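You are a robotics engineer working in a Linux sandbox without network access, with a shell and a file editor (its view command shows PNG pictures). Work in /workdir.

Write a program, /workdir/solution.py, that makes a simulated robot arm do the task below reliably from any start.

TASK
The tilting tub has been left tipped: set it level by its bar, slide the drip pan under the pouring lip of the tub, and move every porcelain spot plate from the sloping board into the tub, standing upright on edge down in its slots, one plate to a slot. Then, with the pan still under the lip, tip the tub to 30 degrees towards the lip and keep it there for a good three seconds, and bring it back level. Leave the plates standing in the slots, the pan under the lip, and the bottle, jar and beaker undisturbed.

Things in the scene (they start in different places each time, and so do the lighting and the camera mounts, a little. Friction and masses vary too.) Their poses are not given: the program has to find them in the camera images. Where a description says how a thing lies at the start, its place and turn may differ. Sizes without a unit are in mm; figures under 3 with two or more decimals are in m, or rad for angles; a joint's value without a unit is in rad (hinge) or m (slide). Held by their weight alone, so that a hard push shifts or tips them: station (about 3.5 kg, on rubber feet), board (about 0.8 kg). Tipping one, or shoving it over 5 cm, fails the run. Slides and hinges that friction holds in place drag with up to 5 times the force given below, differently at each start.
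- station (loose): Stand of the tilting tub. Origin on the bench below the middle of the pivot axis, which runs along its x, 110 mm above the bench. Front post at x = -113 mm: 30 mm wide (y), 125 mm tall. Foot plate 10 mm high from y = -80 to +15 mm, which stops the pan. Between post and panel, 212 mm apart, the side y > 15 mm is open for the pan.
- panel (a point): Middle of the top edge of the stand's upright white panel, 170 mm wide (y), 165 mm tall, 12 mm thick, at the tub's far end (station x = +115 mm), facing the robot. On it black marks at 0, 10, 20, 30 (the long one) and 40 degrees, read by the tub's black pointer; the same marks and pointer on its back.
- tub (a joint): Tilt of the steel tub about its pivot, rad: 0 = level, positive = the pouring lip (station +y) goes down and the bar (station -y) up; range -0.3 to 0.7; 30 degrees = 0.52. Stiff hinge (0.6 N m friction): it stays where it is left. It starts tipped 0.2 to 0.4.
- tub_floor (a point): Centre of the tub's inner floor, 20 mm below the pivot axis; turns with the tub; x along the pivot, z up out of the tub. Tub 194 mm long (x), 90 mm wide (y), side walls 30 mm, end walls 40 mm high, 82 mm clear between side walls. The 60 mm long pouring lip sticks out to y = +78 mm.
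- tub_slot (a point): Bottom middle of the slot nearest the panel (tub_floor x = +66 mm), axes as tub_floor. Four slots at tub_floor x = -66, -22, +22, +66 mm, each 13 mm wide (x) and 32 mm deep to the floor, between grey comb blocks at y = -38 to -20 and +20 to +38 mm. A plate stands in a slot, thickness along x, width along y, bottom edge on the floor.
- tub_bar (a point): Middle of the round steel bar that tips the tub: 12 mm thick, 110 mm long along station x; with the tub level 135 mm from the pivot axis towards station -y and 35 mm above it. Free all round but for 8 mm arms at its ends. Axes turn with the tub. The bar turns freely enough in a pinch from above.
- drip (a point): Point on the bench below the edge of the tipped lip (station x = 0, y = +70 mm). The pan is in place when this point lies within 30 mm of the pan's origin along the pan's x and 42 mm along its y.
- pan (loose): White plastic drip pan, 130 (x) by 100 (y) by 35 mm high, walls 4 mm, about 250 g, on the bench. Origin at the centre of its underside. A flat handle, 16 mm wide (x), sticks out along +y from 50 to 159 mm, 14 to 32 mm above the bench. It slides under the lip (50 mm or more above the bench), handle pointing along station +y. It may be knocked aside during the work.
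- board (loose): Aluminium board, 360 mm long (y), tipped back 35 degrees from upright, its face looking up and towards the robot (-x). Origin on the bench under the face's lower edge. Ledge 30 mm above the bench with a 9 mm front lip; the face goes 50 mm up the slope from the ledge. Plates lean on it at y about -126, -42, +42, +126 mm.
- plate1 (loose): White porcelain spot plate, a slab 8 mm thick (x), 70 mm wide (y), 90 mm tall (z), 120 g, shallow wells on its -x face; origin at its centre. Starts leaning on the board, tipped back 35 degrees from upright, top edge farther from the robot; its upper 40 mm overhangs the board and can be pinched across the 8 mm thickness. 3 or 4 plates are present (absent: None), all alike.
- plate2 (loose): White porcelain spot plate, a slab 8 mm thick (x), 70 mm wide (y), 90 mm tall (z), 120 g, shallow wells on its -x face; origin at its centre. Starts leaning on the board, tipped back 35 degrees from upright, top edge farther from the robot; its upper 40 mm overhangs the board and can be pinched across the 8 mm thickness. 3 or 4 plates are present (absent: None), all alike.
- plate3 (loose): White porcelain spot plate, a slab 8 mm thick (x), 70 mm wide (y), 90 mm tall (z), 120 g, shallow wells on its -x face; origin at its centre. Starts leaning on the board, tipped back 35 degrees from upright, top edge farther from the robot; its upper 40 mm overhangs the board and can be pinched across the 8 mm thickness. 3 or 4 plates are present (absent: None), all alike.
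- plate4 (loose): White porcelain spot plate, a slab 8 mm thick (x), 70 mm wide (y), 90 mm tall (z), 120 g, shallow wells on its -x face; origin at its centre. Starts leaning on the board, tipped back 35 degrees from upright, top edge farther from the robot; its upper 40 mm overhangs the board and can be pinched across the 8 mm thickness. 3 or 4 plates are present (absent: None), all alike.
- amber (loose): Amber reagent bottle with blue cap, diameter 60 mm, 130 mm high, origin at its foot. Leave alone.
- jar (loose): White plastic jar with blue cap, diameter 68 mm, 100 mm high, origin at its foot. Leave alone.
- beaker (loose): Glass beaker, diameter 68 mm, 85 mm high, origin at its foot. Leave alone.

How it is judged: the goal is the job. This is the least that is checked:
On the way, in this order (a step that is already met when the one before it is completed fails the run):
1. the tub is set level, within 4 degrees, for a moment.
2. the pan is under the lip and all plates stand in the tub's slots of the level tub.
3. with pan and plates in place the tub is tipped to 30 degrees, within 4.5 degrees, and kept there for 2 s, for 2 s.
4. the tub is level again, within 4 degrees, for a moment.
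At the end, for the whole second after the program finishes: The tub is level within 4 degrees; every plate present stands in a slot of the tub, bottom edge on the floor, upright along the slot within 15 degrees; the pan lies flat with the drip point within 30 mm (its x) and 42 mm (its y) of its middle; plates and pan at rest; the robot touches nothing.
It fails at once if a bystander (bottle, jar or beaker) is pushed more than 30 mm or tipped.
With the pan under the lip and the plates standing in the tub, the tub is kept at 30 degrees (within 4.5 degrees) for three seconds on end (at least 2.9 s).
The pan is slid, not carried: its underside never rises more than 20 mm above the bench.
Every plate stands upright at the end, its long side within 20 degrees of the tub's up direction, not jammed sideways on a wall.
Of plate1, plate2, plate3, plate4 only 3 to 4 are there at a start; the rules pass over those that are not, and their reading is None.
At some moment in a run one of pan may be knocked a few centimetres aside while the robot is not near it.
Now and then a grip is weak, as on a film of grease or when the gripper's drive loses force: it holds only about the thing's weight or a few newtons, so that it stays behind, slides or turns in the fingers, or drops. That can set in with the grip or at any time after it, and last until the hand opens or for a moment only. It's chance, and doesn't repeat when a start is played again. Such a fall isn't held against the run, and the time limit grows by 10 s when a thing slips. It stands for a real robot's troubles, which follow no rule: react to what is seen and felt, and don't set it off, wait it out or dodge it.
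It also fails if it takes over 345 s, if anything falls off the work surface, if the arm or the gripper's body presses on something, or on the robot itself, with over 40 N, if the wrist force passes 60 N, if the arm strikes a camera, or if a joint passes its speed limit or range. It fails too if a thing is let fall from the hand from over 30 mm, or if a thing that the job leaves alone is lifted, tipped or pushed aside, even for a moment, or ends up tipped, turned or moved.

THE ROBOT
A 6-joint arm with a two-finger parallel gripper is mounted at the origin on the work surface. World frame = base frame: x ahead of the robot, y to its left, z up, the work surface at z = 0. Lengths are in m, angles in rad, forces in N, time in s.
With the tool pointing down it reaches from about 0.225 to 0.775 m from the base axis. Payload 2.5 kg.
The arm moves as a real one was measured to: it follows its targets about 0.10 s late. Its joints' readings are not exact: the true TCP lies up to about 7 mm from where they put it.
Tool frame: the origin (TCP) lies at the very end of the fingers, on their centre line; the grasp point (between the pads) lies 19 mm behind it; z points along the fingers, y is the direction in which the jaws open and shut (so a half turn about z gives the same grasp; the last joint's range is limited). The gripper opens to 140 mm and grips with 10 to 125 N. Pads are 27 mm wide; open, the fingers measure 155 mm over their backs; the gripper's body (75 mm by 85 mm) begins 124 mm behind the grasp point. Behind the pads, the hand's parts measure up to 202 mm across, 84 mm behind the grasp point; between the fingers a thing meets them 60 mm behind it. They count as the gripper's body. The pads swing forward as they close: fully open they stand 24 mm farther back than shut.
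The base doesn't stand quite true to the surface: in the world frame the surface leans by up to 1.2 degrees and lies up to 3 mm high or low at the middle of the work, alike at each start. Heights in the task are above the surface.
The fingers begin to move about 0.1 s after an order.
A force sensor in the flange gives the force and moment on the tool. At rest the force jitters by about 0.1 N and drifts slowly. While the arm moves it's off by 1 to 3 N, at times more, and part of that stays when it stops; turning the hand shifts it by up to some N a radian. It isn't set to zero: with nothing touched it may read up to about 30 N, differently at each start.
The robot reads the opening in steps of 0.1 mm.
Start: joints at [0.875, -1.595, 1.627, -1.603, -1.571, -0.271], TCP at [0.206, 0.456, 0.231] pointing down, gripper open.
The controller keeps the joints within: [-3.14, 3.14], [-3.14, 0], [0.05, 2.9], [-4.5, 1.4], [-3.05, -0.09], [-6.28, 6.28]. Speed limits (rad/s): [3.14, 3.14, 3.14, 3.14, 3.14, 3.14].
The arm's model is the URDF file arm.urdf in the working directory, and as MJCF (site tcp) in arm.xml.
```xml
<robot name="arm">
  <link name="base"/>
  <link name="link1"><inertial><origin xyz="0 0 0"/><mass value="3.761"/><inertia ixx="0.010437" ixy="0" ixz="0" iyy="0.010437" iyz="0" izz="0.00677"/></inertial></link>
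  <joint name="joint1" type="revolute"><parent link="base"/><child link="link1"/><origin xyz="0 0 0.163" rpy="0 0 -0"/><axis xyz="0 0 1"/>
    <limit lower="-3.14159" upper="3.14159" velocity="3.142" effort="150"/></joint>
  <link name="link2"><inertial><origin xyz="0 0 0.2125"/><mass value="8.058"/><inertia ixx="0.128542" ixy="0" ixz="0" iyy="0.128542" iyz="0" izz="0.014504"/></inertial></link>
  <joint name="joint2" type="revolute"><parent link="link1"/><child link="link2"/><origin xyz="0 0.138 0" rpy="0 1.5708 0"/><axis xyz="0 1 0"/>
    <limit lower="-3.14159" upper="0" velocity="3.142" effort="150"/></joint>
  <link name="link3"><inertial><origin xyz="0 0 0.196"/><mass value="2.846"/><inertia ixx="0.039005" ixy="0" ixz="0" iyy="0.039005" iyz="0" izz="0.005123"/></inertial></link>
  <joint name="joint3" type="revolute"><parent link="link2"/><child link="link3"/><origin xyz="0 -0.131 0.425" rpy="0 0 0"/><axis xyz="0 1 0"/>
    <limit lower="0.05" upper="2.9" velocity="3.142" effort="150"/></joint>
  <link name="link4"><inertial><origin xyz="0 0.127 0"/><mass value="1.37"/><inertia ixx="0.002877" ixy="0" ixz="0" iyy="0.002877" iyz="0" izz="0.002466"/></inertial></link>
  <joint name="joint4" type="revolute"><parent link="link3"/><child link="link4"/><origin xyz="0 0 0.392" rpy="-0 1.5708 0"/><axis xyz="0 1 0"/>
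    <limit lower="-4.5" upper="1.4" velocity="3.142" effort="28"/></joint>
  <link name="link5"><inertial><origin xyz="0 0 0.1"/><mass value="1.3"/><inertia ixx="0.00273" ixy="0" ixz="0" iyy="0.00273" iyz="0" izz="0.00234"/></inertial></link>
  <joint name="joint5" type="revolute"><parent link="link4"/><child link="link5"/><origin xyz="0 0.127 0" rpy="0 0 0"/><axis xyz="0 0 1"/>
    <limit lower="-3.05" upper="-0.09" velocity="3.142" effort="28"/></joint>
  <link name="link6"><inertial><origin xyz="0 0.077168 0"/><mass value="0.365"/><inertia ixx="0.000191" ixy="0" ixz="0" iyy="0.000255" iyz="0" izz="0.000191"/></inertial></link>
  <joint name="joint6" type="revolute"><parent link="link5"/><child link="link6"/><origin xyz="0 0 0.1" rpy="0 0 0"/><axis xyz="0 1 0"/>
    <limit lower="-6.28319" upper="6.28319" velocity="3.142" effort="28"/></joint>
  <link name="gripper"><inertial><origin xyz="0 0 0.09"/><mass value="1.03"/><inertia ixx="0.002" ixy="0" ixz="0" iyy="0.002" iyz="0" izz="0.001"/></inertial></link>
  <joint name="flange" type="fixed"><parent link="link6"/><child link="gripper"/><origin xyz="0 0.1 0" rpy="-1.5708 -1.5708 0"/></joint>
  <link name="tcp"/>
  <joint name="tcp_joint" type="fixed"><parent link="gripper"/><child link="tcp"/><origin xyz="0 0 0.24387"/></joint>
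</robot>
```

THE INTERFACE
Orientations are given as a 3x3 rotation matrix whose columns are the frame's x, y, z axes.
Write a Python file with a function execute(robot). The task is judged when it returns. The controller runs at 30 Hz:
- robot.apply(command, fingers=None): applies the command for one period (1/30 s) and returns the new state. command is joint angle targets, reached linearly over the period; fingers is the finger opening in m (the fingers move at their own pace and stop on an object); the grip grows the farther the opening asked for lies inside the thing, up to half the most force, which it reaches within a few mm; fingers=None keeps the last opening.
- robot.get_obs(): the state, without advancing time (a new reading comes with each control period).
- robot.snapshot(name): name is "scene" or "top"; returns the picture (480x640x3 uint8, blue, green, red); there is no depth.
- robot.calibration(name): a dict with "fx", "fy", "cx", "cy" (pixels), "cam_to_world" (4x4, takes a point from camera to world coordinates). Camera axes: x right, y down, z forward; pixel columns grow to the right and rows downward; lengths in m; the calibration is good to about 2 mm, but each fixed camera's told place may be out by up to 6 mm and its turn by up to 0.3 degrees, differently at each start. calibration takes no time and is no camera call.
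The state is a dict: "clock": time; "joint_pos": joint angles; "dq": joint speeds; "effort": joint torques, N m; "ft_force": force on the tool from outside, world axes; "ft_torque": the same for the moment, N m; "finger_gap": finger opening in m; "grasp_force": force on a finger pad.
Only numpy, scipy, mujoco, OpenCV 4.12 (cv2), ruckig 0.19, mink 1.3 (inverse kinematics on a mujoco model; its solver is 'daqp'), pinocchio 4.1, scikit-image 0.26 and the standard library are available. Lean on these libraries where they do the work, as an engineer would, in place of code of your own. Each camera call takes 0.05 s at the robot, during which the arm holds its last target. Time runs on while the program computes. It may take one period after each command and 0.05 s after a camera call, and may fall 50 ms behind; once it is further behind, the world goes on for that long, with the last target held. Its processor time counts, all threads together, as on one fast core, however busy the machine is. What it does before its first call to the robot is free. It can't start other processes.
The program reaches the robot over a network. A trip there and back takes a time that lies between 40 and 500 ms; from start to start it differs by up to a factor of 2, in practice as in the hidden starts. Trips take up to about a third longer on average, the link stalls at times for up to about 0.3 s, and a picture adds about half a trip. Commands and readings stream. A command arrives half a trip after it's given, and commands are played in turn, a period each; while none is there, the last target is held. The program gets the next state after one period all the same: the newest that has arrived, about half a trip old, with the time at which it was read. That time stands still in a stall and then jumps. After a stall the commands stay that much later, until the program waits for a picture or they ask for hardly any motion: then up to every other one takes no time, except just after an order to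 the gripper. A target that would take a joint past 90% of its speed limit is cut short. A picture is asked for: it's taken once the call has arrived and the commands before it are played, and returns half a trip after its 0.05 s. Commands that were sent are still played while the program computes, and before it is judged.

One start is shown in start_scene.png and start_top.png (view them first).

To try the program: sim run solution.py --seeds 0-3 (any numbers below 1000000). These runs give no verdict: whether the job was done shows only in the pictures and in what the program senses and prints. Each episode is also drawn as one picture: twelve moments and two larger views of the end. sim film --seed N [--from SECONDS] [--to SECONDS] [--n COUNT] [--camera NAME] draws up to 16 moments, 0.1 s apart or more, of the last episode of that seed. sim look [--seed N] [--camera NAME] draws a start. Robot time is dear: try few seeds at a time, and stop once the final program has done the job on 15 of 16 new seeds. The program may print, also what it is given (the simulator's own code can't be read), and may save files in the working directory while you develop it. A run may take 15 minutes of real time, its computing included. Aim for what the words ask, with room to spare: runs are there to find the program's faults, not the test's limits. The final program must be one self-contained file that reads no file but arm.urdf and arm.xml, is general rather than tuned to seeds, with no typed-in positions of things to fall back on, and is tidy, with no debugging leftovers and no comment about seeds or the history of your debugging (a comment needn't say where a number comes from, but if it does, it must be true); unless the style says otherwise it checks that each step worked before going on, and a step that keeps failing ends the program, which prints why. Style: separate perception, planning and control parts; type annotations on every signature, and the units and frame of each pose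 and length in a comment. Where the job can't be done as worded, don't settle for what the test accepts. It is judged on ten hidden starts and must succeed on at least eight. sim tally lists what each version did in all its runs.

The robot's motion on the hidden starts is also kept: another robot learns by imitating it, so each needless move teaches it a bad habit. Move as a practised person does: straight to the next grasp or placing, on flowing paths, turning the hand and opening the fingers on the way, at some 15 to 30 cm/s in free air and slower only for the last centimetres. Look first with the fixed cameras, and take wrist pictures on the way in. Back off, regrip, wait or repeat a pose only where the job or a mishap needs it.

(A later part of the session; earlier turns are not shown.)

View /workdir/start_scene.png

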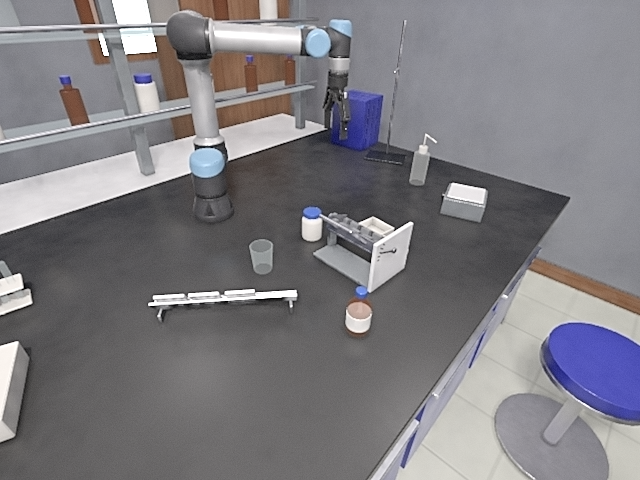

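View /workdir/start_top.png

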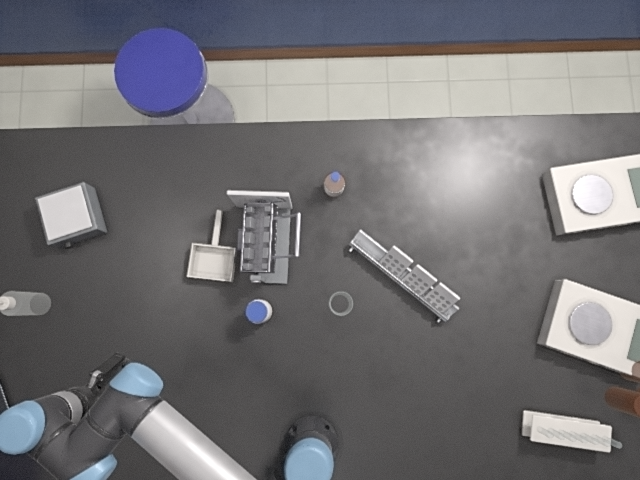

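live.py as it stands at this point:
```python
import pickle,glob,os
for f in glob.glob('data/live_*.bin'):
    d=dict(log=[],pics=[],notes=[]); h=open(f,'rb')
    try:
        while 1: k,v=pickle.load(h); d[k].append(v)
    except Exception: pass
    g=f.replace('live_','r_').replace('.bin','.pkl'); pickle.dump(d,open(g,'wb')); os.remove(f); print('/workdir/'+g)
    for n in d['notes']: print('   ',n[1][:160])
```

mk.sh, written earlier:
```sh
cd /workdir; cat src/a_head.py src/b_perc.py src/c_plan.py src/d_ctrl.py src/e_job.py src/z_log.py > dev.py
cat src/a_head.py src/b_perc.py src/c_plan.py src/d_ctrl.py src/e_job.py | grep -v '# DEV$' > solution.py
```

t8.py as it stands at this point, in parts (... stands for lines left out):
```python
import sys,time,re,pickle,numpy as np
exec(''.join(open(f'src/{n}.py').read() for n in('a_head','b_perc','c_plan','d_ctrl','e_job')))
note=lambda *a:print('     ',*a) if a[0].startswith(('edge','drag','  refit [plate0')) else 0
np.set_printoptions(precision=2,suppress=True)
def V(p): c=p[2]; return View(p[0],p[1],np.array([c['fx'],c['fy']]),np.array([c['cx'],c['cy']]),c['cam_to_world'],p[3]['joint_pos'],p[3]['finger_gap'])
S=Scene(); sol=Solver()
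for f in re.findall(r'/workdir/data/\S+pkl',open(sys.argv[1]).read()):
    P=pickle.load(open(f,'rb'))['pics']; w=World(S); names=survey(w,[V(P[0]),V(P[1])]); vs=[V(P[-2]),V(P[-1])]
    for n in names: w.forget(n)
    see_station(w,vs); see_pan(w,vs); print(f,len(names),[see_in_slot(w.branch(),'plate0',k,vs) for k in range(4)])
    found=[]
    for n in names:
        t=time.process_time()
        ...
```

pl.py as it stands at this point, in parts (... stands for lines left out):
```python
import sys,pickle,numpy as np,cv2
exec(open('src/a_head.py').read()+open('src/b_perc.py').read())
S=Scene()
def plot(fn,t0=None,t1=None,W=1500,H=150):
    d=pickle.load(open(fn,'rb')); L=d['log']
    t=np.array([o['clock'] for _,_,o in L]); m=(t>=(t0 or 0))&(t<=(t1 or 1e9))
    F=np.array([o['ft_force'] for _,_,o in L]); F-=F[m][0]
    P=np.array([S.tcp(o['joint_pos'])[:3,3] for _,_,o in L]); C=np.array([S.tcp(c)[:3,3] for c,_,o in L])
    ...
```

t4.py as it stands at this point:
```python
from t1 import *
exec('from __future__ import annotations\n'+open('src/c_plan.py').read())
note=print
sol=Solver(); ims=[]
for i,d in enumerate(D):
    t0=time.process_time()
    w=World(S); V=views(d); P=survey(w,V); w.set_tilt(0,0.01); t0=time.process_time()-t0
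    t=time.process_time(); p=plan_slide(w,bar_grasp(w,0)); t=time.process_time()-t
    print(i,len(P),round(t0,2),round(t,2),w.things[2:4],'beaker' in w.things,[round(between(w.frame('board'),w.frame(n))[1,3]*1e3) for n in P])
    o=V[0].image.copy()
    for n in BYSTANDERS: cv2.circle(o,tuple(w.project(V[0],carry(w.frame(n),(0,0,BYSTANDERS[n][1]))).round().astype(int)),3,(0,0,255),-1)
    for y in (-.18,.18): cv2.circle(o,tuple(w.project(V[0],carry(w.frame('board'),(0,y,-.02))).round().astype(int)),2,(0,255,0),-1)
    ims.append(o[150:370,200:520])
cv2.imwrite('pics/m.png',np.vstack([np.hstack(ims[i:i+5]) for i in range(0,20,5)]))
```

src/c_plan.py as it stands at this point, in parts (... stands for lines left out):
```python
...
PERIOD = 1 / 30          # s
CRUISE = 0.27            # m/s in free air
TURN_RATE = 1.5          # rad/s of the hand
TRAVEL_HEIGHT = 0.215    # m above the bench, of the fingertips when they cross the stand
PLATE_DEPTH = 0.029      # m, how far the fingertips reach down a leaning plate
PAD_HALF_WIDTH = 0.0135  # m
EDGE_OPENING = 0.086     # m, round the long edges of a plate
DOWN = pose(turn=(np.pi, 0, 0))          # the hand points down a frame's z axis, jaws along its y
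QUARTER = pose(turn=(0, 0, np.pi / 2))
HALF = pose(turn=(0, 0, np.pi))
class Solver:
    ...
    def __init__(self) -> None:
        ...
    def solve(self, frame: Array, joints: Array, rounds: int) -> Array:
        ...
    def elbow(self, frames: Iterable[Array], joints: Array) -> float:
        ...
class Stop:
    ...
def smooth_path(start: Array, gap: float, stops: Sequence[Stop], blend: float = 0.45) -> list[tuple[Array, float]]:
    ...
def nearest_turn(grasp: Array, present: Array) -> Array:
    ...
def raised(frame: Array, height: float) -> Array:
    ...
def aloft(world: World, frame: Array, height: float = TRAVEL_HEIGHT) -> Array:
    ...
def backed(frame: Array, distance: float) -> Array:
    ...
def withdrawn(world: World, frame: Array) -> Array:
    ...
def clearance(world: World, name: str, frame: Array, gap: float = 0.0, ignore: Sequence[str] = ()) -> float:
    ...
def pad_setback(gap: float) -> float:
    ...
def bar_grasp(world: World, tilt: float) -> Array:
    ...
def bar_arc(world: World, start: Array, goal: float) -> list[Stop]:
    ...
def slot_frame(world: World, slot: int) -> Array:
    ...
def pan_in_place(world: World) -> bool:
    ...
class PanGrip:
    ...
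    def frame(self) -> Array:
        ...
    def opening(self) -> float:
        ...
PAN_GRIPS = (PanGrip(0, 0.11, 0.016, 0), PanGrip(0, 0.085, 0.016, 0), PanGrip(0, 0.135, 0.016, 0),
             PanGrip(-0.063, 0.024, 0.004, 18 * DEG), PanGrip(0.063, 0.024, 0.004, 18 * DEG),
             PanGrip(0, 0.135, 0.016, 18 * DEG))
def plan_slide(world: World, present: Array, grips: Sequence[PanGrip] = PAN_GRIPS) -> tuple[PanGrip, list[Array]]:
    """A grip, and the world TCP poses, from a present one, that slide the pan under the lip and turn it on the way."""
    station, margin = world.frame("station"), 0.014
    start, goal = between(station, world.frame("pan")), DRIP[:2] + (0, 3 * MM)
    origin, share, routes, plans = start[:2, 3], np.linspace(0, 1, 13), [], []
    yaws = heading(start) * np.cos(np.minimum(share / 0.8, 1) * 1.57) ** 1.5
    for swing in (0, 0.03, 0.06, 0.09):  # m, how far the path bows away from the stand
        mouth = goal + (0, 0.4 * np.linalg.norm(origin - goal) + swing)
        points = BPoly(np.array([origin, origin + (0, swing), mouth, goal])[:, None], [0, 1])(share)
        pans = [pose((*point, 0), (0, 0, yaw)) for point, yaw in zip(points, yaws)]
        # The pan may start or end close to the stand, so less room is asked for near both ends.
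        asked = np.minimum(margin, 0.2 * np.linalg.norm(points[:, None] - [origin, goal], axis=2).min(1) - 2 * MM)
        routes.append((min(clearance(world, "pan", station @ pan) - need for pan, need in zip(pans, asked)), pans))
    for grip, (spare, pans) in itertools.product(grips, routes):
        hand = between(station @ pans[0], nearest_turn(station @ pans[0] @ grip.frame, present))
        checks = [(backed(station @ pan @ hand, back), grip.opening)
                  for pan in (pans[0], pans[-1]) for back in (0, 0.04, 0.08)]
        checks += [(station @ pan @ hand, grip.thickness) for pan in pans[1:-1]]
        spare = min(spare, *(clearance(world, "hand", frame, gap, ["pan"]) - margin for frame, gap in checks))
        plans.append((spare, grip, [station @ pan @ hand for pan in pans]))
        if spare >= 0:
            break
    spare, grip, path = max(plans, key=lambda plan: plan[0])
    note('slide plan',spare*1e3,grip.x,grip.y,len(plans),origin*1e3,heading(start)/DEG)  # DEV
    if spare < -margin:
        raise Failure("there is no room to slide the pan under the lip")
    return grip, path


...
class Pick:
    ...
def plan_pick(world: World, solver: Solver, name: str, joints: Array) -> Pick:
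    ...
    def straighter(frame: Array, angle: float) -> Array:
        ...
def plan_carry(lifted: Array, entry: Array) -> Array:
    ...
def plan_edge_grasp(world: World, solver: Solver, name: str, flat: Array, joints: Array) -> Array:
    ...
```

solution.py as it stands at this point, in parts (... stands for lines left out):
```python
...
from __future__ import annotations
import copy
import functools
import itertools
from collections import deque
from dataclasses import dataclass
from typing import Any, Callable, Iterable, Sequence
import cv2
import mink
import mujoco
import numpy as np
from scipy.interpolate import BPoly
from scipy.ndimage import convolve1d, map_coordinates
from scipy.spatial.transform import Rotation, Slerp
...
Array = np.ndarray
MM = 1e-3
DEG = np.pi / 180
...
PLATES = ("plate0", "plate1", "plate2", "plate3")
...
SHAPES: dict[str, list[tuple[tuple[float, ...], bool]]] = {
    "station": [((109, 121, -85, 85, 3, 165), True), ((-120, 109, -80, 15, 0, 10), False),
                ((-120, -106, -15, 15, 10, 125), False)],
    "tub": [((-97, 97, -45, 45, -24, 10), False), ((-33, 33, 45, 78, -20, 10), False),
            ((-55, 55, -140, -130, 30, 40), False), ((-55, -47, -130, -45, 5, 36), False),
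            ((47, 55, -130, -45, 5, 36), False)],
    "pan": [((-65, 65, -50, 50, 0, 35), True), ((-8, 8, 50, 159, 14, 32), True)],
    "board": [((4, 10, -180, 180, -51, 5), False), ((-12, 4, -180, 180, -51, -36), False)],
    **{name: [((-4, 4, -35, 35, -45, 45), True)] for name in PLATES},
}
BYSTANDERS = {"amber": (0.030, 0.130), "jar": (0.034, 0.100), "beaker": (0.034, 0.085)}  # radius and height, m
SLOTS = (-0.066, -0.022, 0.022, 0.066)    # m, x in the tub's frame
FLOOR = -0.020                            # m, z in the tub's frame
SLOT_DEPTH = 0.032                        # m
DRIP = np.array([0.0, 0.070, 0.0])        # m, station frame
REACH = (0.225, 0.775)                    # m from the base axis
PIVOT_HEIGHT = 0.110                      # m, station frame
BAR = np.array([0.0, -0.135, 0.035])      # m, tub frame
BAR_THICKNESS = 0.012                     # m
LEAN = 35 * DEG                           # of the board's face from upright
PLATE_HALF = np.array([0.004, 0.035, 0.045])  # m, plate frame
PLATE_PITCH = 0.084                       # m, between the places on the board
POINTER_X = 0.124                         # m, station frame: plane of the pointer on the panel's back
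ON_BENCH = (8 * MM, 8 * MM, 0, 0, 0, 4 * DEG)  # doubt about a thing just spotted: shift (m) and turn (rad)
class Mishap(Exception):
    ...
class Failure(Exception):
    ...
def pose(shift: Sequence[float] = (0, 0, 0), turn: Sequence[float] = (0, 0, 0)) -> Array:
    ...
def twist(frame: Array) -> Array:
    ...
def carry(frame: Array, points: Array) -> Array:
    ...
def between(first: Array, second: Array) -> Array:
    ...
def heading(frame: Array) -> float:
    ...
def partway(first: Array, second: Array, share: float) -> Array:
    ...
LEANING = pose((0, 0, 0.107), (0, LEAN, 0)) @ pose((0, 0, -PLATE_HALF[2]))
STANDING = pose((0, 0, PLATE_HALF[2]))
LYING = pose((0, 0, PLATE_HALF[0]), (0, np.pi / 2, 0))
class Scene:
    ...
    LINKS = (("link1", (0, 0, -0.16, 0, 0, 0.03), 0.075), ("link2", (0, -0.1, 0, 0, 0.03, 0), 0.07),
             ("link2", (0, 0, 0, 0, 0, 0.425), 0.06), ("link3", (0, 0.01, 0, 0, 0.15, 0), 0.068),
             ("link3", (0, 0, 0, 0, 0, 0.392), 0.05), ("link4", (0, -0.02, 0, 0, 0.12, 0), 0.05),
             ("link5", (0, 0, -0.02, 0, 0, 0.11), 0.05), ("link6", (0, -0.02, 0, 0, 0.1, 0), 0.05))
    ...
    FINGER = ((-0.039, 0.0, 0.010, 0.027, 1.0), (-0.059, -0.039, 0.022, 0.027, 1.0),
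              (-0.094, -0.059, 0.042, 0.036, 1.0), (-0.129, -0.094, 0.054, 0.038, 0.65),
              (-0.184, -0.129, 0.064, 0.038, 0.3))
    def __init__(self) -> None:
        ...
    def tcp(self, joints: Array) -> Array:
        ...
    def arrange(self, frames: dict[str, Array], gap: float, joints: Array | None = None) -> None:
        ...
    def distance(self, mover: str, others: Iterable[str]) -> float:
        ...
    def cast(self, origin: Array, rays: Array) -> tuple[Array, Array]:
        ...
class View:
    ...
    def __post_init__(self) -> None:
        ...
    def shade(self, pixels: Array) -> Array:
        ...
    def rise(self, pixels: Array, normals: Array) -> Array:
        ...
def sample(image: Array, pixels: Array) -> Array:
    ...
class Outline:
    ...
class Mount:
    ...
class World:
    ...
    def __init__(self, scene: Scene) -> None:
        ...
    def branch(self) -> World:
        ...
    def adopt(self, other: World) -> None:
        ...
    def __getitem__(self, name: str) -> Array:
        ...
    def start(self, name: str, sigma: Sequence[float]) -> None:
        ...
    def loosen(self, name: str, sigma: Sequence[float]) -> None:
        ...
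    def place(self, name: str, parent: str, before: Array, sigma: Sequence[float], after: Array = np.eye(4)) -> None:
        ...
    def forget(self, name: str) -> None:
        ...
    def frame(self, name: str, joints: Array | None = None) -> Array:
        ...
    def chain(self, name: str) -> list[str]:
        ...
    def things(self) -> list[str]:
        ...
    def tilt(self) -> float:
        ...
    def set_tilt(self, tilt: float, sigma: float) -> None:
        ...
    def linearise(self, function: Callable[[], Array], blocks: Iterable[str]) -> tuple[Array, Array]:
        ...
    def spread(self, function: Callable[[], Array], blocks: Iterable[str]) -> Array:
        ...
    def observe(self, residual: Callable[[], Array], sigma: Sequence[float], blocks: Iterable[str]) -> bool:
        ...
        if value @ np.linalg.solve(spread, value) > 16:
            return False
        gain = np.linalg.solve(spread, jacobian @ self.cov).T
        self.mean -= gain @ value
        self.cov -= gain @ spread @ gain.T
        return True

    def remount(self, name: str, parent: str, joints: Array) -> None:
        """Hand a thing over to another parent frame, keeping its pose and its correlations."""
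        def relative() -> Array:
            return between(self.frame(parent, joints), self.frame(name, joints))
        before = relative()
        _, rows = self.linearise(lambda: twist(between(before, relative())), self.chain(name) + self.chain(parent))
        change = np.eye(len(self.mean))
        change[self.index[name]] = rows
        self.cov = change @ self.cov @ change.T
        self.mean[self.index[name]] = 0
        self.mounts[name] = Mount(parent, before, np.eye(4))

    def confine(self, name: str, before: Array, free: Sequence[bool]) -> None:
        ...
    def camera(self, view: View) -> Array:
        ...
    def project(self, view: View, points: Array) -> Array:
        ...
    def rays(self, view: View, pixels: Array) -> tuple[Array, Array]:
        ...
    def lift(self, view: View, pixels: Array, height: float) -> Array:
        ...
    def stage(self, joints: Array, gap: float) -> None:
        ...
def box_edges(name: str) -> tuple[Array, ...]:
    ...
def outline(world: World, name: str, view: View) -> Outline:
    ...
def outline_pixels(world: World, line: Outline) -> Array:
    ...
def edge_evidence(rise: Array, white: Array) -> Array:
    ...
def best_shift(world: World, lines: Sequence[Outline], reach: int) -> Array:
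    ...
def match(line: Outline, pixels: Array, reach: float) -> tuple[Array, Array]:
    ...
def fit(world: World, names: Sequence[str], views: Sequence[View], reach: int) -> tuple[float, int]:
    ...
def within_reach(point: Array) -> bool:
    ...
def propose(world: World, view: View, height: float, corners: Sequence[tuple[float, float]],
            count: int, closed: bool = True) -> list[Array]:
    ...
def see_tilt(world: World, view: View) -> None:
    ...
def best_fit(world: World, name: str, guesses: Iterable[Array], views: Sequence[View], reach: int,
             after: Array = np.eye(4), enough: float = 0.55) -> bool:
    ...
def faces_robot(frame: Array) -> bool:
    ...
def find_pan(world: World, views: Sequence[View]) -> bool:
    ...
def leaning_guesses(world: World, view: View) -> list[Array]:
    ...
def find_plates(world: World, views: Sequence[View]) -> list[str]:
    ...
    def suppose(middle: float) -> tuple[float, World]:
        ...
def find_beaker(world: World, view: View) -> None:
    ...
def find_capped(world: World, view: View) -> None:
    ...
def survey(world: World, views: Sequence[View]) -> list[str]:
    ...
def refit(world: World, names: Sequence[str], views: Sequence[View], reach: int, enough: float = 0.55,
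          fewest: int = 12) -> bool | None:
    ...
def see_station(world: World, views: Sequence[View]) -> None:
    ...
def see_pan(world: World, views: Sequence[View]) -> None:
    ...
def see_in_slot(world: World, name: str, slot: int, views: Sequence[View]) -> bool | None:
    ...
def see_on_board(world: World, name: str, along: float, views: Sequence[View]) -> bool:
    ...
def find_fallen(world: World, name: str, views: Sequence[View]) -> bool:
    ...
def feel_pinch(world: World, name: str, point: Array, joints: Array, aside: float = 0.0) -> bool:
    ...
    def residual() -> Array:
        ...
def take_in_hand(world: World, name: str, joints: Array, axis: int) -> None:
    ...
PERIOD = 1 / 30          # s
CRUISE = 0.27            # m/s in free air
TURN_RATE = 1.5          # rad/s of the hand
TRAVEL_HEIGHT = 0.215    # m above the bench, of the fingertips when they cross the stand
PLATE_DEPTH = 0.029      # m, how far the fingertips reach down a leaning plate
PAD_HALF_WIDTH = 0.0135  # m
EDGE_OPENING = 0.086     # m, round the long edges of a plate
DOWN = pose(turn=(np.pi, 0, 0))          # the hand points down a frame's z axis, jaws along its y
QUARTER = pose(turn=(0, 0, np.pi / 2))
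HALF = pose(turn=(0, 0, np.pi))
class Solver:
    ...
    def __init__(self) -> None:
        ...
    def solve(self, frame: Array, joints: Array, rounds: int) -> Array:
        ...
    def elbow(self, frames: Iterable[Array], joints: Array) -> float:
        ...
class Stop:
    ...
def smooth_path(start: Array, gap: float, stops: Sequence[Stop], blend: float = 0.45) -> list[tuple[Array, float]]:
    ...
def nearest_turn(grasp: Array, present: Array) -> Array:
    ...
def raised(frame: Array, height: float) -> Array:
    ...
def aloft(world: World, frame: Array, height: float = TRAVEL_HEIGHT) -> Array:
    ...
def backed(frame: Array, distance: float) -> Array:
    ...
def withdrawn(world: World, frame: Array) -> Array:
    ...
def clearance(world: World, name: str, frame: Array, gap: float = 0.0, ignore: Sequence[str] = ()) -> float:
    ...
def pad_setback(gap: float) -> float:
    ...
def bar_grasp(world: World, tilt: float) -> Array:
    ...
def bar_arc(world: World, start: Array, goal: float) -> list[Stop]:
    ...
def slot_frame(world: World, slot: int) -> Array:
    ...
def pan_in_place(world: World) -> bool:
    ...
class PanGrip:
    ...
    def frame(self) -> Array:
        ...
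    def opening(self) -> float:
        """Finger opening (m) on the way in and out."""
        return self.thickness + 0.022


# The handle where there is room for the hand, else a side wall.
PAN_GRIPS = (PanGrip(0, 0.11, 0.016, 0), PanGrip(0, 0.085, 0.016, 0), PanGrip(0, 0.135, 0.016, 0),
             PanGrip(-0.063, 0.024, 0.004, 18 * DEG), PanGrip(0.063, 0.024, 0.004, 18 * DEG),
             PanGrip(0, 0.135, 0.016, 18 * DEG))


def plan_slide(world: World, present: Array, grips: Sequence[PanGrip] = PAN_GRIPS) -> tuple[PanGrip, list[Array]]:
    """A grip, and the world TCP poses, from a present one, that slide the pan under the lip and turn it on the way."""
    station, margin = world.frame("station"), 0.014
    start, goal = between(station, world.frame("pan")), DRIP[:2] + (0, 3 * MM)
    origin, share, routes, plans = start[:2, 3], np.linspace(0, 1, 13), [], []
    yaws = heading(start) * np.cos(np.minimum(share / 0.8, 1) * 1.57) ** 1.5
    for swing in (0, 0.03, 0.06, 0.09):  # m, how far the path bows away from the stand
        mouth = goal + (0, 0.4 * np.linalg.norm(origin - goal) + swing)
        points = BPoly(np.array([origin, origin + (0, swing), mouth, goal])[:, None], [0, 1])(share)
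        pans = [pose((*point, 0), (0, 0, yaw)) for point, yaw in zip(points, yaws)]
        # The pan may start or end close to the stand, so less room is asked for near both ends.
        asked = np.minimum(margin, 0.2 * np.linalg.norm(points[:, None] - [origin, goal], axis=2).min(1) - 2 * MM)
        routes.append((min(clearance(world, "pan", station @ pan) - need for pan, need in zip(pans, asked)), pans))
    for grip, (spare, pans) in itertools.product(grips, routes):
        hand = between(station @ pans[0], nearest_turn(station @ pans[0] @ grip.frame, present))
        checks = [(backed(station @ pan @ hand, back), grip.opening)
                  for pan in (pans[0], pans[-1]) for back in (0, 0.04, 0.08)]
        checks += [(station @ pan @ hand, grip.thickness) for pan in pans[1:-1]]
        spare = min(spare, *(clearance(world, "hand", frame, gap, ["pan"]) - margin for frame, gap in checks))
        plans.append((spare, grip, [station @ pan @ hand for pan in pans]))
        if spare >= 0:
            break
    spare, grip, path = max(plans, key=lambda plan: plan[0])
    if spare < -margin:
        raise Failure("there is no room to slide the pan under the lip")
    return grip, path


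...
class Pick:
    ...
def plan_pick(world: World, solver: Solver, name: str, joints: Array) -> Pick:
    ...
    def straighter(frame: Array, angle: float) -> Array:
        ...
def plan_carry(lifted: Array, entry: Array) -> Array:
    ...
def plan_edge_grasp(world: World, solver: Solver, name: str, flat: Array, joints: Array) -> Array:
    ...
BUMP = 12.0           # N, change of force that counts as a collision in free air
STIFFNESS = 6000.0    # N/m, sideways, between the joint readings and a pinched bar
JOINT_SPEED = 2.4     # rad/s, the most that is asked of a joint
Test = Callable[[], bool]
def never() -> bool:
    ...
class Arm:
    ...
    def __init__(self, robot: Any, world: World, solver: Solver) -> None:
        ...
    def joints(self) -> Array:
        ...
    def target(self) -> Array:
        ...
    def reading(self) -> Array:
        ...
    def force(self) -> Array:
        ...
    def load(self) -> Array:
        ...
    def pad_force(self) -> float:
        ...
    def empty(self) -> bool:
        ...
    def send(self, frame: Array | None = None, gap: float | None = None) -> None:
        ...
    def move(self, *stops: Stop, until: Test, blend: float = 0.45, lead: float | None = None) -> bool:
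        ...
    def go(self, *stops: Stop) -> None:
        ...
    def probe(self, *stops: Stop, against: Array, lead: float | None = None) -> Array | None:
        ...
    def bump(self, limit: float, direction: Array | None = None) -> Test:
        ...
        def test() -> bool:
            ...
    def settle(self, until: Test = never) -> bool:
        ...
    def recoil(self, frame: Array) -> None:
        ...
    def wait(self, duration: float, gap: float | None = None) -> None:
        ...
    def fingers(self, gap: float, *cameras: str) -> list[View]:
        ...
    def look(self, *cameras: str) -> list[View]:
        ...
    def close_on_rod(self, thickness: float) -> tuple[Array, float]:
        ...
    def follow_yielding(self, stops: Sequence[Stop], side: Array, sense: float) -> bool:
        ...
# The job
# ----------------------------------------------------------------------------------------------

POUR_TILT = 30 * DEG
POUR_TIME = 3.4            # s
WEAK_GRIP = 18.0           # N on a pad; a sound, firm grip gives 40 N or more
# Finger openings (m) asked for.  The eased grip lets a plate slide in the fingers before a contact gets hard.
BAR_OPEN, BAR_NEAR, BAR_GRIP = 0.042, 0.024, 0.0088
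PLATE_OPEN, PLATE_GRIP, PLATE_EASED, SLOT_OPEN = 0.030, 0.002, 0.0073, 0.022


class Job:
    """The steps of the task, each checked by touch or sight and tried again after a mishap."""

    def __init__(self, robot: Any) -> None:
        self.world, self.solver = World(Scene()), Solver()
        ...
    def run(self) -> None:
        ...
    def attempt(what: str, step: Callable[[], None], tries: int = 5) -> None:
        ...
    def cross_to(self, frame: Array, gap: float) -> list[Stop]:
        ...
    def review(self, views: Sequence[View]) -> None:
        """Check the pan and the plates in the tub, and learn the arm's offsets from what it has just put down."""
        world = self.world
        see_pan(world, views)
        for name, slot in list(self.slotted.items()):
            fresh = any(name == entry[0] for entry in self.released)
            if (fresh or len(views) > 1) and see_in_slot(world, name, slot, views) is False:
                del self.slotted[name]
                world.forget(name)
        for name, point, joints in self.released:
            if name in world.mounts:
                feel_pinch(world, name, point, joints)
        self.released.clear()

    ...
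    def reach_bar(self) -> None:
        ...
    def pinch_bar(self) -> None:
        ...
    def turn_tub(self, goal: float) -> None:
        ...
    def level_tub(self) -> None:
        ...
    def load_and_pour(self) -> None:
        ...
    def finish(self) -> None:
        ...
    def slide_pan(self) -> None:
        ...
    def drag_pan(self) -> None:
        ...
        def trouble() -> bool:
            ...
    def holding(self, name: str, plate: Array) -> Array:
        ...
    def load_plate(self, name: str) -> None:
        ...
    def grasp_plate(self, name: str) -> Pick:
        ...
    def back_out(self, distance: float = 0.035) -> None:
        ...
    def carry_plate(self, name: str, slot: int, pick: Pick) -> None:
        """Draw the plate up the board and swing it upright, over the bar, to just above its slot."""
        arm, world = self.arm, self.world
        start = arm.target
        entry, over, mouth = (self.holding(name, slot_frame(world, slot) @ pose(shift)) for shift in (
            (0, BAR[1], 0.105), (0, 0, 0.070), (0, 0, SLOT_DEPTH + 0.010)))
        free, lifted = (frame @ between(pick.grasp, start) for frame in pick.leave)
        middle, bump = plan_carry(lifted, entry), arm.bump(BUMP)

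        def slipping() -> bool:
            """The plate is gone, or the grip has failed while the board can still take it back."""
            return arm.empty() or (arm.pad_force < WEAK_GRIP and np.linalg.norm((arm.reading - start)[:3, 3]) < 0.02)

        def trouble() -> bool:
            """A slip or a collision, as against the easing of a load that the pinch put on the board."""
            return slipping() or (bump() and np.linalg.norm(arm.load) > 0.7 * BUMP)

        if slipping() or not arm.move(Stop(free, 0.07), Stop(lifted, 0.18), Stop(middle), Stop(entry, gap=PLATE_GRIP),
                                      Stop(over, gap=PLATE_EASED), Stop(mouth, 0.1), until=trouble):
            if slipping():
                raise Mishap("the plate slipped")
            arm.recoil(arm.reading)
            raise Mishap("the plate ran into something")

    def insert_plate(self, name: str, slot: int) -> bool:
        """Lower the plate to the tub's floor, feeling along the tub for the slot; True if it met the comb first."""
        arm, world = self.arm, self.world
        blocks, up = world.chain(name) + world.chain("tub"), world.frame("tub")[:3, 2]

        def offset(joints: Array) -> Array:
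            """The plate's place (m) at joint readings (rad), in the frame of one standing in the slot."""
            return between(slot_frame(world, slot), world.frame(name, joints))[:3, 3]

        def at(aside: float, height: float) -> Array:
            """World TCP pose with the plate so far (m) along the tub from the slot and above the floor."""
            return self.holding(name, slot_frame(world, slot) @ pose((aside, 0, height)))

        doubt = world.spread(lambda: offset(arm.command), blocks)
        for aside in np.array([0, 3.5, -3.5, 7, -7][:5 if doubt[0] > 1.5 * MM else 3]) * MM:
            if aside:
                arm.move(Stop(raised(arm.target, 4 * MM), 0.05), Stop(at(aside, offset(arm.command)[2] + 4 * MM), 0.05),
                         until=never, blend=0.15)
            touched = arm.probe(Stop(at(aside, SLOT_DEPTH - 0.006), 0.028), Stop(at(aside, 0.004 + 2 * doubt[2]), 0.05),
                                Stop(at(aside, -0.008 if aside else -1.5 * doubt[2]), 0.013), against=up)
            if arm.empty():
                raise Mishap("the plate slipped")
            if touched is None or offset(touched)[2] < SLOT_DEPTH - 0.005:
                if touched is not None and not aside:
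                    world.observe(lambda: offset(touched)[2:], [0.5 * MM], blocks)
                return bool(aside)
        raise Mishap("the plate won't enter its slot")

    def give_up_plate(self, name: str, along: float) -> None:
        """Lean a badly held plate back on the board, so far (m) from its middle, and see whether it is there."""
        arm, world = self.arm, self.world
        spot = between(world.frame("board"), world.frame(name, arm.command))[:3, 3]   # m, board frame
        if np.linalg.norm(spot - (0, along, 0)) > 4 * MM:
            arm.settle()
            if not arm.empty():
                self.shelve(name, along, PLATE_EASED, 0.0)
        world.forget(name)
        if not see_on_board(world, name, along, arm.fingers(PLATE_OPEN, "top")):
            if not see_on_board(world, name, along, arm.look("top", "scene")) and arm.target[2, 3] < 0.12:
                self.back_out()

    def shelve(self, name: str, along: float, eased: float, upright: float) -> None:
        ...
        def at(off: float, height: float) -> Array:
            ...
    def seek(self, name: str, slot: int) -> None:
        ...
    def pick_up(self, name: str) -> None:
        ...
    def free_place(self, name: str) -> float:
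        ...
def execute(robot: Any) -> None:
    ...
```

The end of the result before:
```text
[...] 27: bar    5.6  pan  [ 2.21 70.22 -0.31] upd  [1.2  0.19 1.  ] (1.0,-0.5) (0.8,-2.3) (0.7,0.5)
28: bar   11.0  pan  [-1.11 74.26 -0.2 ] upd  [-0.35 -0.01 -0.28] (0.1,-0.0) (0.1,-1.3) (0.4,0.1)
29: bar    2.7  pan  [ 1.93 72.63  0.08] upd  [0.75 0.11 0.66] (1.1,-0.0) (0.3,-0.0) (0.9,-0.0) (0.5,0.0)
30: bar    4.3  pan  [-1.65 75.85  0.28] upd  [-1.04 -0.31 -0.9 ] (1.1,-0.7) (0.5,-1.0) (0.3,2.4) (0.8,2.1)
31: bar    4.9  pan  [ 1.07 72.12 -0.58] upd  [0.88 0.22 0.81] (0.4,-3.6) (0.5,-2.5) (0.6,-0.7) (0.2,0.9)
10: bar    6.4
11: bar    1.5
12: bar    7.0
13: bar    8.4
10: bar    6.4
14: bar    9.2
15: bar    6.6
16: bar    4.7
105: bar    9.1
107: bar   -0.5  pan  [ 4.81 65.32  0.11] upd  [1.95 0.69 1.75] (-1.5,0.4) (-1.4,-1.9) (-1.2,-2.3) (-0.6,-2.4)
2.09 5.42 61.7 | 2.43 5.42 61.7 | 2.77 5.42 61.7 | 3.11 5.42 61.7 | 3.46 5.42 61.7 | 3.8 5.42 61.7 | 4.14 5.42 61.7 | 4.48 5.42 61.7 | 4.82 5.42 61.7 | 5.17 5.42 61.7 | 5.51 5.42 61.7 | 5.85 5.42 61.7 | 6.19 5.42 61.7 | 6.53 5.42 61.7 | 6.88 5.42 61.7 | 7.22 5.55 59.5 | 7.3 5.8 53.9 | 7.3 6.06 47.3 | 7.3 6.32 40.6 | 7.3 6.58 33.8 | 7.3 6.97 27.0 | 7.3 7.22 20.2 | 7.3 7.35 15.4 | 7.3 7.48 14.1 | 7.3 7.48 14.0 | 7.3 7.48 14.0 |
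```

```bash
cd /workdir && export OMP_NUM_THREADS=1 OPENBLAS_NUM_THREADS=1 && cat > t17.py <<'E'
exec(open('t8.py').read().split('for f in re')[0])
note=lambda *a:0
txt=''.join(open('logs/'+n+'.txt').read() for n in ('4-7','20-27','28-31','105,107'))
runs=re.findall(r'seed (\d+): ran.*?(/workdir/data/\S+pkl)',txt,re.S)
def releases(L):
    out=[]
    for i in range(1,len(L)):
        if L[i][1]>.02 and L[i-1][1]<.0105 : out.append((i,L[i-1][1],L[i][1]))
    return out
if __name__=='__main__':
  for sd,f in runs:
    d=pickle.load(open(f,'rb')); P=d['pics']; L=d['log']; w=World(S); names=survey(w,[V(P[0]),V(P[1])])
    for n in names: w.forget(n)
    vs=sorted([V(P[-1]),V(P[-2])],key=lambda v:v.camera!='top'); st0=w.frame('station'); w0=w.branch()
    see_station(w,vs); see_pan(w,vs); st=w.frame('station')
    R=releases(L); pl=[r for r in R if abs(r[2]-.022)<1e-4]; pn=[r for r in R if abs(r[2]-.038)<1e-4]
    row='%4s st %s bench %s '%(sd,(st[:2,3]*1e3).round(),w['bench'][2:5]*[1e3,57,57])
    if pn:
        h=S.tcp(L[pn[-1][0]][2]['joint_pos']); row+=' pan %5.1f'%((st[:3,0]@(carry(w.frame('pan'),(0,.11,.023))-carry(h,(0,0,-.009))))*1e3)+('+' if h[:3,1]@st[:3,0]>0 else '-')
    for k,r in enumerate(pl[:4]):
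        h=S.tcp(L[r[0]][2]['joint_pos']); ok=see_in_slot(w,PLATES[k],k,vs)
        if PLATES[k] in w.mounts: row+=' | %5.1f'%((st[:3,0]@(carry(w.frame(PLATES[k]),(0,0,.03))-carry(h,(0,0,-.015))))*1e3)+('+' if h[:3,1]@st[:3,0]>0 else '-')+' z%4.1f'%(between(st,h)[2,3]*1e3-151)
    print(row,'cam',w['top'][:6]*np.r_[[1e3]*3,[57]*3])
print(P[0][2]['cam_to_world'][:3,3],P[1][2]['cam_to_world'][:3,3])
E
python t17.py
```

```text
   4 st [579. 103.] bench [-0.5   1.08  0.19]  pan  -6.4+ |  -5.9+ z 0.0 |  -4.9+ z 1.5 |  -5.2+ z 0.8 cam [-0.59 -2.05 -3.04 -0.01 -0.   -0.18]
   5 st [584. 106.] bench [-1.19  0.84  0.34]  pan  -3.2+ |  -2.7+ z 0.6 |  -2.8+ z 1.8 |  -2.7+ z 1.9 cam [-0.04 -1.76 -1.96 -0.02  0.01 -0.23]
   6 st [544. 104.] bench [-0.29  0.9   0.03]  pan  -5.2+ |  -4.0+ z-0.0 |  -4.2+ z 2.6 |  -4.2+ z 2.1 cam [-0.35 -1.59  0.2  -0.01 -0.06 -0.06]
   7 st [587. 156.] bench [-1.01  0.77  0.38]  pan  -4.1+ |  -3.8+ z 2.5 |  -3.5+ z 1.0 |  -2.9+ z 6.8 cam [-0.22 -0.91 -2.69 -0.04 -0.04  0.08]
  20 st [566.  61.] bench [-0.16  0.81  0.09]  pan  -3.4+ |  -2.3+ z 1.2 |  -2.0+ z 3.5 |  -2.0+ z 3.6 cam [-0.28 -0.6   1.51  0.02 -0.02  0.03]
  21 st [564.  91.] bench [0.19 0.94 0.09]  pan  -7.4+ |   0.1+ z 2.3 |   0.3+ z-0.2 |   0.3+ z-0.5 |   0.7+ z-0.5 cam [ 1.33  0.38 -1.14 -0.07  0.07 -0.12]
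  22 st [571. 100.] bench [-0.85  0.77  0.34]  pan  -4.0+ |  -3.4+ z 2.3 |  -3.4+ z 1.9 |  -3.6+ z 2.2 cam [-1.02 -1.14 -0.42 -0.08 -0.06 -0.17]
  23 st [543. 139.] bench [-1.21  0.74  0.25]  pan  -2.2+ |  -1.9+ z 2.3 |  -2.1+ z 6.2 |  -1.4+ z 2.0 |  -1.4+ z 2.3 cam [-1.94 -1.46 -2.   -0.01 -0.1  -0.26]
  24 st [526. 139.] bench [-2.16  0.77  0.49]  pan  -7.4+ |  -6.4+ z-0.4 |  -6.2+ z 1.9 |  -6.1+ z 2.2 |  -5.9+ z 2.7 cam [ 0.61 -0.84 -2.83  0.06  0.08 -0.09]
  25 st [595.  37.] bench [-2.35  0.81  0.3 ]  pan  -4.5+ |  -3.4+ z 1.9 |  -2.8+ z 4.4 |  -2.9+ z 4.6 |  -3.1+ z 4.9 cam [ 1.11 -1.58 -4.18  0.1   0.04  0.1 ]
  26 st [537. 110.] bench [-1.5   1.16  0.25]  pan  -5.6+ |  -3.9+ z-0.9 |  -4.7+ z-1.5 |  -4.6+ z-0.7 |  -4.7+ z-0.7 cam [-1.71 -3.52 -1.48  0.05 -0.02 -0.25]
  27 st [538. 113.] bench [-1.52  0.79  0.12]  pan   0.2+ |   1.3+ z 3.7 |   1.7+ z 2.3 |   1.7+ z 2.3 cam [-0.76 -0.52 -0.9  -0.04 -0.11 -0.03]
  28 st [554. 150.] bench [-0.97  0.67  0.48]  pan  -5.9+ |  -4.3+ z 2.4 |  -4.2+ z 3.4 |  -4.2+ z 4.0 cam [ 0.73 -2.16 -1.73  0.02  0.03 -0.01]
  29 st [591. 114.] bench [-2.02  0.85  0.38]  pan  -0.2+ |   0.2+ z 2.5 |   0.6+ z 2.2 |   0.8+ z 2.5 |   0.7+ z 2.6 cam [ 1.3  -1.85 -3.65  0.12  0.04  0.05]
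  30 st [545.  69.] bench [-2.54  0.65  0.35]  pan  -4.2+ |  -3.0+ z 2.1 |  -3.2+ z 3.9 |  -2.9+ z 4.3 |  -2.5+ z 4.8 cam [-1.57 -3.31 -4.76  0.05 -0.   -0.06]
  31 st [592. 108.] bench [0.43 0.85 0.15]  pan   0.5+ |   0.2+ z 2.4 |   0.4+ z 1.6 |   0.8+ z 1.7 |   0.2+ z 1.4 cam [ 0.55  1.12 -0.87 -0.12  0.05 -0.12]
 107 st [545. 102.] bench [-1.61  0.92  0.35]  pan   4.7+ |  -0.8+ z 0.5 |  -0.6+ z-1.8 |  -0.9+ z-1.4 |  -0.8+ z-1.3 cam [-0.84 -1.85 -0.37 -0.01 -0.08 -0.07]
[ 0.36 -0.06  1.42] [ 1.1  -0.64  0.7 ]
```

```bash
cd /workdir && export OMP_NUM_THREADS=1 OPENBLAS_NUM_THREADS=1 && cat > ed.py <<'E'
def edit(p,pairs):
    s=open(p).read()
    for a,b in pairs:
        if isinstance(a,tuple):
            i=s.index(a[0]); j=s.index(a[1],i); s=s[:i]+b+s[j:]
        else:
            assert s.count(a)==1,(p,a,s.count(a))
            s=s.replace(a,b)
    open(p,'w').write(s)
E
python - <<'E'
from ed import edit
edit('src/a_head.py',[('''REACH = (''','''PAN_STOP = 0.065                          # m, station y of the pan when it rests against the foot plate
REACH = (''')])
edit('src/b_perc.py',[('''    def remount(self''','''    def loosen_along(self, name: str, function: Callable[[], Array], change: Array) -> None:
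        """Allow for a block being off by what would change a function's values by about so much (their units)."""
        own = self.index[name]
        step = np.linalg.pinv(self.linearise(function, [name])[1][:, own]) @ change
        self.cov[np.ix_(own, own)] += np.outer(step, step)

    def remount(self''')])
edit('src/c_plan.py',[('PanGrip(-0.063, 0.024, 0.004, 18 * DEG), PanGrip(0.063, 0.024, 0.004, 18 * DEG)','PanGrip(-0.063, 0.008, 0.004, 20 * DEG), PanGrip(0.063, 0.008, 0.004, 20 * DEG)'),
('DRIP[:2] + (0, 3 * MM)','DRIP[:2] + (0, 8 * MM)')])
edit('src/e_job.py',[
('BAR_OPEN, BAR_NEAR, BAR_GRIP = 0.042,','BAR_OPEN, BAR_NEAR, BAR_GRIP = 0.046,'),
('SLOT_OPEN = 0.030, 0.002, 0.0073, 0.022\n','''SLOT_OPEN = 0.034, 0.002, 0.00765, 0.022
# Where (m, x and y in the tub's frame) the plate feels for a slot, from where the slot is believed to be.
SEARCH = np.array([(0, 0), (3.5, 0), (-3.5, 0), (7, 0), (-7, 0), (0, 5), (0, -5)]) * MM
'''),
('''            if name in world.mounts:
                feel_pinch''','''            if name in world.mounts and not (name == "pan" and knocked):
                feel_pinch'''),
('''        for name, point, joints in self.released:
''','''        # A knock that the foot plate has cut short would pass for an error of the arm.
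        knocked = between(world.frame("station"), world.frame("pan"))[1, 3] < PAN_STOP + 3 * MM
        for name, point, joints in self.released:
'''),
('''                                      Stop(over, gap=PLATE_EASED), Stop(mouth, 0.1), until=trouble):''',
'''                                      Stop(over), Stop(partway(over, mouth, 0.4), 0.1, PLATE_EASED), Stop(mouth, 0.1),
                                      until=trouble):'''),
('Stop(middle), Stop(entry, gap=PLATE_GRIP),','Stop(middle), Stop(entry),'),
('(0, 0, SLOT_DEPTH + 0.010)))','(0, 0, SLOT_DEPTH + 0.007)))'),
(('        def at(aside: float, height','    def give_up_plate'),'''        def at(aside: Array, height: float) -> Array:
            """World TCP pose with the plate so far (m, tub frame) aside from the slot and above the floor."""
            return self.holding(name, slot_frame(world, slot) @ pose((*aside, height)))

        doubt = world.spread(lambda: offset(arm.command), blocks)[2]   # m, of the height
        rim = SLOT_DEPTH   # m, the height at which the plate is expected to meet the comb
        for misses, aside in enumerate(SEARCH):
            if misses:
                arm.move(Stop(raised(arm.target, 4 * MM), 0.05), Stop(at(aside, rim + 4 * MM), 0.05),
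                         until=never, blend=0.15)
            floor = rim - SLOT_DEPTH
            touched = arm.probe(Stop(at(aside, rim - 0.006), 0.02), Stop(at(aside, floor + 0.004 + 2 * doubt), 0.05),
                                Stop(at(aside, floor - (0.006 if misses else 1.5 * doubt)), 0.013), against=up)
            note('contact',touched is not None,aside[0]*1e3,offset(arm.joints if touched is None else touched)[2]*1e3,doubt*1e3,arm.pad_force)  # DEV
            if arm.empty():
                raise Mishap("the plate slipped")
            if touched is not None and offset(touched)[2] > rim - 0.010:
                rim = offset(touched)[2]
                continue
            if misses:
                world.loosen_along("joints", lambda: offset(arm.command), np.array([aside[0], 0, 0]))
                world.observe(lambda: offset(arm.command)[:1], [1.5 * MM], blocks)
            elif touched is not None:
                world.observe(lambda: offset(touched)[2:], [0.5 * MM], blocks)
            return misses > 0
        raise Mishap("the plate won't enter its slot")

'''),
('''"""Lower the plate to the tub's floor, feeling along the tub for the slot; True if it met the comb first."""''','''"""Lower the plate to the tub's floor, feeling about for the slot; True if it met the comb first."""'''),
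])
E
sh mk.sh; python -m pyflakes solution.py;  awk 'length>120{print FNR": "$0}' solution.py; python t4.py 2>&1 | grep 'slide plan' | cut -c1-80
cat > src/x4.py <<'E'

_ins=Job.insert_plate
def insert_plate(j,name,slot):
    if slot==1:
        w=j.world; _,J=w.linearise(lambda:w.frame('hand',j.arm.command)[:3,3],['joints']); own=w.index['joints']
        w.mean[own]+=np.linalg.pinv(J[:,own])@(w.frame('station')[:3,0]*-.0065)
        j.arm.move(Stop(j.holding(name,slot_frame(w,slot)@pose((0,0,.039))),.05),until=never)
    return _ins(j,name,slot)
Job.insert_plate=insert_plate
E
cat dev.py src/x4.py > dev2.py; sim run dev2.py --seeds 105,107 | sed 's/np.float64//g' > logs/x4.txt; grep -v -e refit logs/x4.txt | cut -c1-120; python live.py
```

```text
slide plan 4.149326164740235 0 0.11 1 [-106.66  181.02] -98.58930095695469
slide plan 5.59609220782773 0 0.11 1 [-180.03  157.14] -91.15752453478697
slide plan 14.997578925679502 0 0.11 1 [-92.94 267.09] -94.96789764432353
slide plan 14.99794614108525 0 0.11 1 [-172.36  236.66] -80.56346778195913
slide plan 6.37863901594375 0 0.135 9 [-73.96 146.46] -82.86195983419472
slide plan 14.998026319070656 0 0.11 1 [-127.    284.64] -77.41822194606199
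slide plan 14.9976982676219 0 0.11 1 [-31.95 271.27] -90.28658189289813
slide plan -0.06785204365791254 -0.063 0.008 24 [-121.91  157.69] -93.6689875447
slide plan 14.997282202494686 0 0.11 1 [-62.89 258.63] -106.60737299014492
slide plan 14.997849467883071 0 0.11 1 [-16.59 196.05] -84.35527109420514
slide plan 14.997884501607077 0 0.11 1 [-145.11  226.99] -82.98134085038609
slide plan 14.998111165622939 0 0.11 1 [-126.37  301.17] -74.0901101540558
slide plan 14.998482091417559 0 0.11 1 [-112.95  176.01] -59.53984687019197
slide plan 14.997691955786511 0 0.11 1 [-95.72 204.88] -90.53424346029986
slide plan -0.06785330303645844 -0.063 0.008 24 [-99.33 145.79] -93.242766719005
slide plan -0.0678854493184975 -0.063 0.008 24 [-113.66  116.73] -82.33798716096
slide plan 14.997601824570882 0 0.11 1 [-94.23 271.92] -94.06977321172963
slide plan 14.997598090674744 0 0.11 1 [-88.51 235.76] -94.21622937466671
slide plan 11.64806762645319 0 0.085 5 [-172.45  150.9 ] -91.91246197978333
slide plan 14.997960309844043 0 0.11 1 [-66.12 226.26] -80.0076738098769
seed 105: ran (86.46 s, 3.57 s of it while the program computed)
  peaks (forces smoothed over 0.04 s; joint_speed as a share of its limit): {'wrist_N': 38.51, 'joint_speed': 0.57}
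  printed:
    [0.5] ['plate3', 'plate2', 'plate1', 'plate0'] 16.788 ['station', 'tub', 'amber', 'jar', 'pan', 'board', 'plate0', '
    [6.5] bar aside 9.122 32.711
    [7.8] turned give -0.741 [-5.51 -2.87  9.58] 34.265
    [8.1] station moved [-0.05 -0.    0.09] tilt 1.044
    [8.5] pan at [-66.22 139.1  -98.36]
    [8.5] slide plan -0.158 -0.063 0.008 24 [-66.22 139.1 ] -98.351
    [16.3] pick plan 1 [(0.85)]
    [20.8] pan at [ 5.37 73.11 -0.41]
    [20.8]   pinch pan [2.56 0.91 2.04]
    [20.8] plate grip 5.289 61.848
    [26.2] contact True 0.0 0.078 1.768 8.071
    [26.7] pick plan 1 [(0.96)]
    [30.4] pan at [ 4.69 73.05 -0.61]
    [30.4]   slotted plate3 [-0.74  0.   44.99]
    [30.4]   pinch plate3 [-0.41 -0.49  0.42]
    [30.4] plate grip 5.547 62.156
    [35.1] contact True 0.0 31.886 1.168 9.175
    [36.2] contact True 3.5 29.576 1.168 17.713
    [37.4] contact True -3.5 27.016 1.168 12.8
    [38.7] contact True 7.0 25.629 1.168 10.067
    [41.3] contact True -7.0 -9.931 1.168 10.778
    [42.0] station moved [-0.2   0.26  0.02] tilt 1.009
    [42.0] pick plan 1 [(1.01)]
    [46.2] pan at [ 5.2  73.16 -0.5 ]
    [46.2]   slotted plate2 [ 0.37 -5.2  44.97]
    [46.2]   pinch plate2 [ 0.48  0.   -0.05]
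    [46.2] plate grip 5.676 62.536
    [51.9] contact True 0.0 -0.24 1.32 8.561
    [52.3] pick plan 1 [(1.02)]
    [56.6] pan at [-37.42 100.54   5.29]
    [56.6]   slotted plate1 [-0.3  -1.66 44.99]
    [56.6]   pinch plate1 [-0.32  0.06  0.12]
    [56.6] plate grip 5.676 62.543
    [63.4] contact True 0.0 -0.188 1.126 8.414
    [63.8] slide plan 15.0 0 0.11 1 [-37.41 100.64] 5.292
    [73.2] pan at [-0.28 78.25 -0.29]
    [73.2]   slotted plate0 [-0.16 -0.76 45.13]
    [73.2]   pinch plate0 [-0.14  0.06  0.11]
    [73.2]   pinch pan [ 0.26 -0.34  0.25]
    [74.9] bar aside 0.2 33.552
    [76.7] turned give -0.468 [  2.56   1.3  -13.55] 31.619
    [77.2] station moved [-0.02  0.32  0.08] tilt 29.788
    [80.7] station moved [-0.04  0.37  0.07] tilt 29.706
    [80.7] pan at [-0.6  77.5  -0.76]
    [82.7] turned give -0.446 [-5.83  0.76 10.18] 35.136
    [83.0] station moved [0.02 0.07 0.05] tilt 1.404
    [84.8] station moved [-0.08  0.44 -0.05] tilt 1.471
    [84.8] pan at [-0.21 77.91 -0.64]
    Done.
    /workdir/data/r_231749_17.pkl
seed 107: ran (76.31 s, 2.18 s of it while the program computed)
  peaks (forces smoothed over 0.04 s; joint_speed as a share of its limit): {'wrist_N': 37.7, 'joint_speed': 0.55}
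  printed:
    [0.3] ['plate3', 'plate2', 'plate1', 'plate0'] 17.704 ['station', 'tub', 'amber', 'jar', 'pan', 'board', 'plate0', '
    [8.3] bar aside -0.336 33.397
    [9.5] turned give -0.346 [-5.14 -3.18  9.85] 35.028
    [9.9] station moved [ 0.07 -0.2  -0.02] tilt -1.454
    [10.3] pan at [-143.56  273.32 -105.3 ]
    [10.3] slide plan 14.997 0 0.11 1 [-143.56  273.32] -105.288
    [17.6] pick plan 1 [(0.53)]
    [22.0] pan at [ 6.75 65.59  0.25]
    [22.0] plate grip 5.418 62.179
    [26.9] contact True 0.0 0.63 1.657 11.135
    [27.2] pick plan 1 [(0.68)]
    [30.4] pan at [ 6.72 65.57  0.24]
    [30.4]   slotted plate3 [-1.26 -0.92 44.99]
    [30.4]   pinch plate3 [-1.14 -0.15 -0.86]
    [30.4] plate grip 5.418 62.147
    [34.7] contact True 0.0 32.736 1.123 11.268
    [35.7] contact True 3.5 30.417 1.123 15.409
    [37.0] contact True -3.5 28.586 1.123 10.608
    [38.6] contact True 7.0 23.01 1.123 12.642
    [41.4] contact False -7.0 -14.644 1.123 11.585
    [42.0] station moved [-0.14 -0.17  0.04] tilt -1.489
    [42.0] pick plan 1 [(0.74)]
    [45.5] pan at [ 6.75 65.91  0.16]
    [45.5]   slotted plate2 [ 1.09 -2.47 44.99]
    [45.5]   pinch plate2 [ 1.36  0.13 -0.23]
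    [45.5] plate grip 5.418 62.226
    [50.6] contact True 0.0 1.088 1.258 9.644
    [51.0] pick plan 1 [(0.74)]
    [54.8] pan at [ 6.48 66.    0.09]
    [54.8]   slotted plate1 [-1.28 -2.92 44.98]
    [54.8]   pinch plate1 [-0.74 -0.02  0.27]
    [54.8] plate grip 5.289 61.908
    [60.3] contact True 0.0 1.093 1.136 8.414
    [63.5] pan at [ 6.46 65.41  0.05]
    [63.5]   slotted plate0 [-0.18 -1.29 44.98]
    [63.5]   pinch plate0 [-0.22  0.04  0.12]
    [64.9] bar aside 0.286 33.877
    [66.8] turned give 0.806 [  5.33   4.58 -17.29] 31.362
    [67.1] station moved [-0.01 -0.04  0.05] tilt 30.926
    [70.6] station moved [-0.12  0.04  0.  ] tilt 30.984
    [70.6] pan at [ 6.62 65.17 -0.04]
    [72.6] turned give -0.101 [-7.   -1.56  9.9 ] 35.575
    [72.9] station moved [ 0.03 -0.09  0.  ] tilt -0.046
    [74.5] station moved [-0.05  0.54 -0.09] tilt 0.04
    [74.5] pan at [ 6.57 65.15  0.1 ]
    Done.
    /workdir/data/r_231605_18.pkl
seed 105 drawn, picture: /workdir/pics/film_82_105.png
seed 107 drawn, picture: /workdir/pics/film_82_107.png
2 run
```

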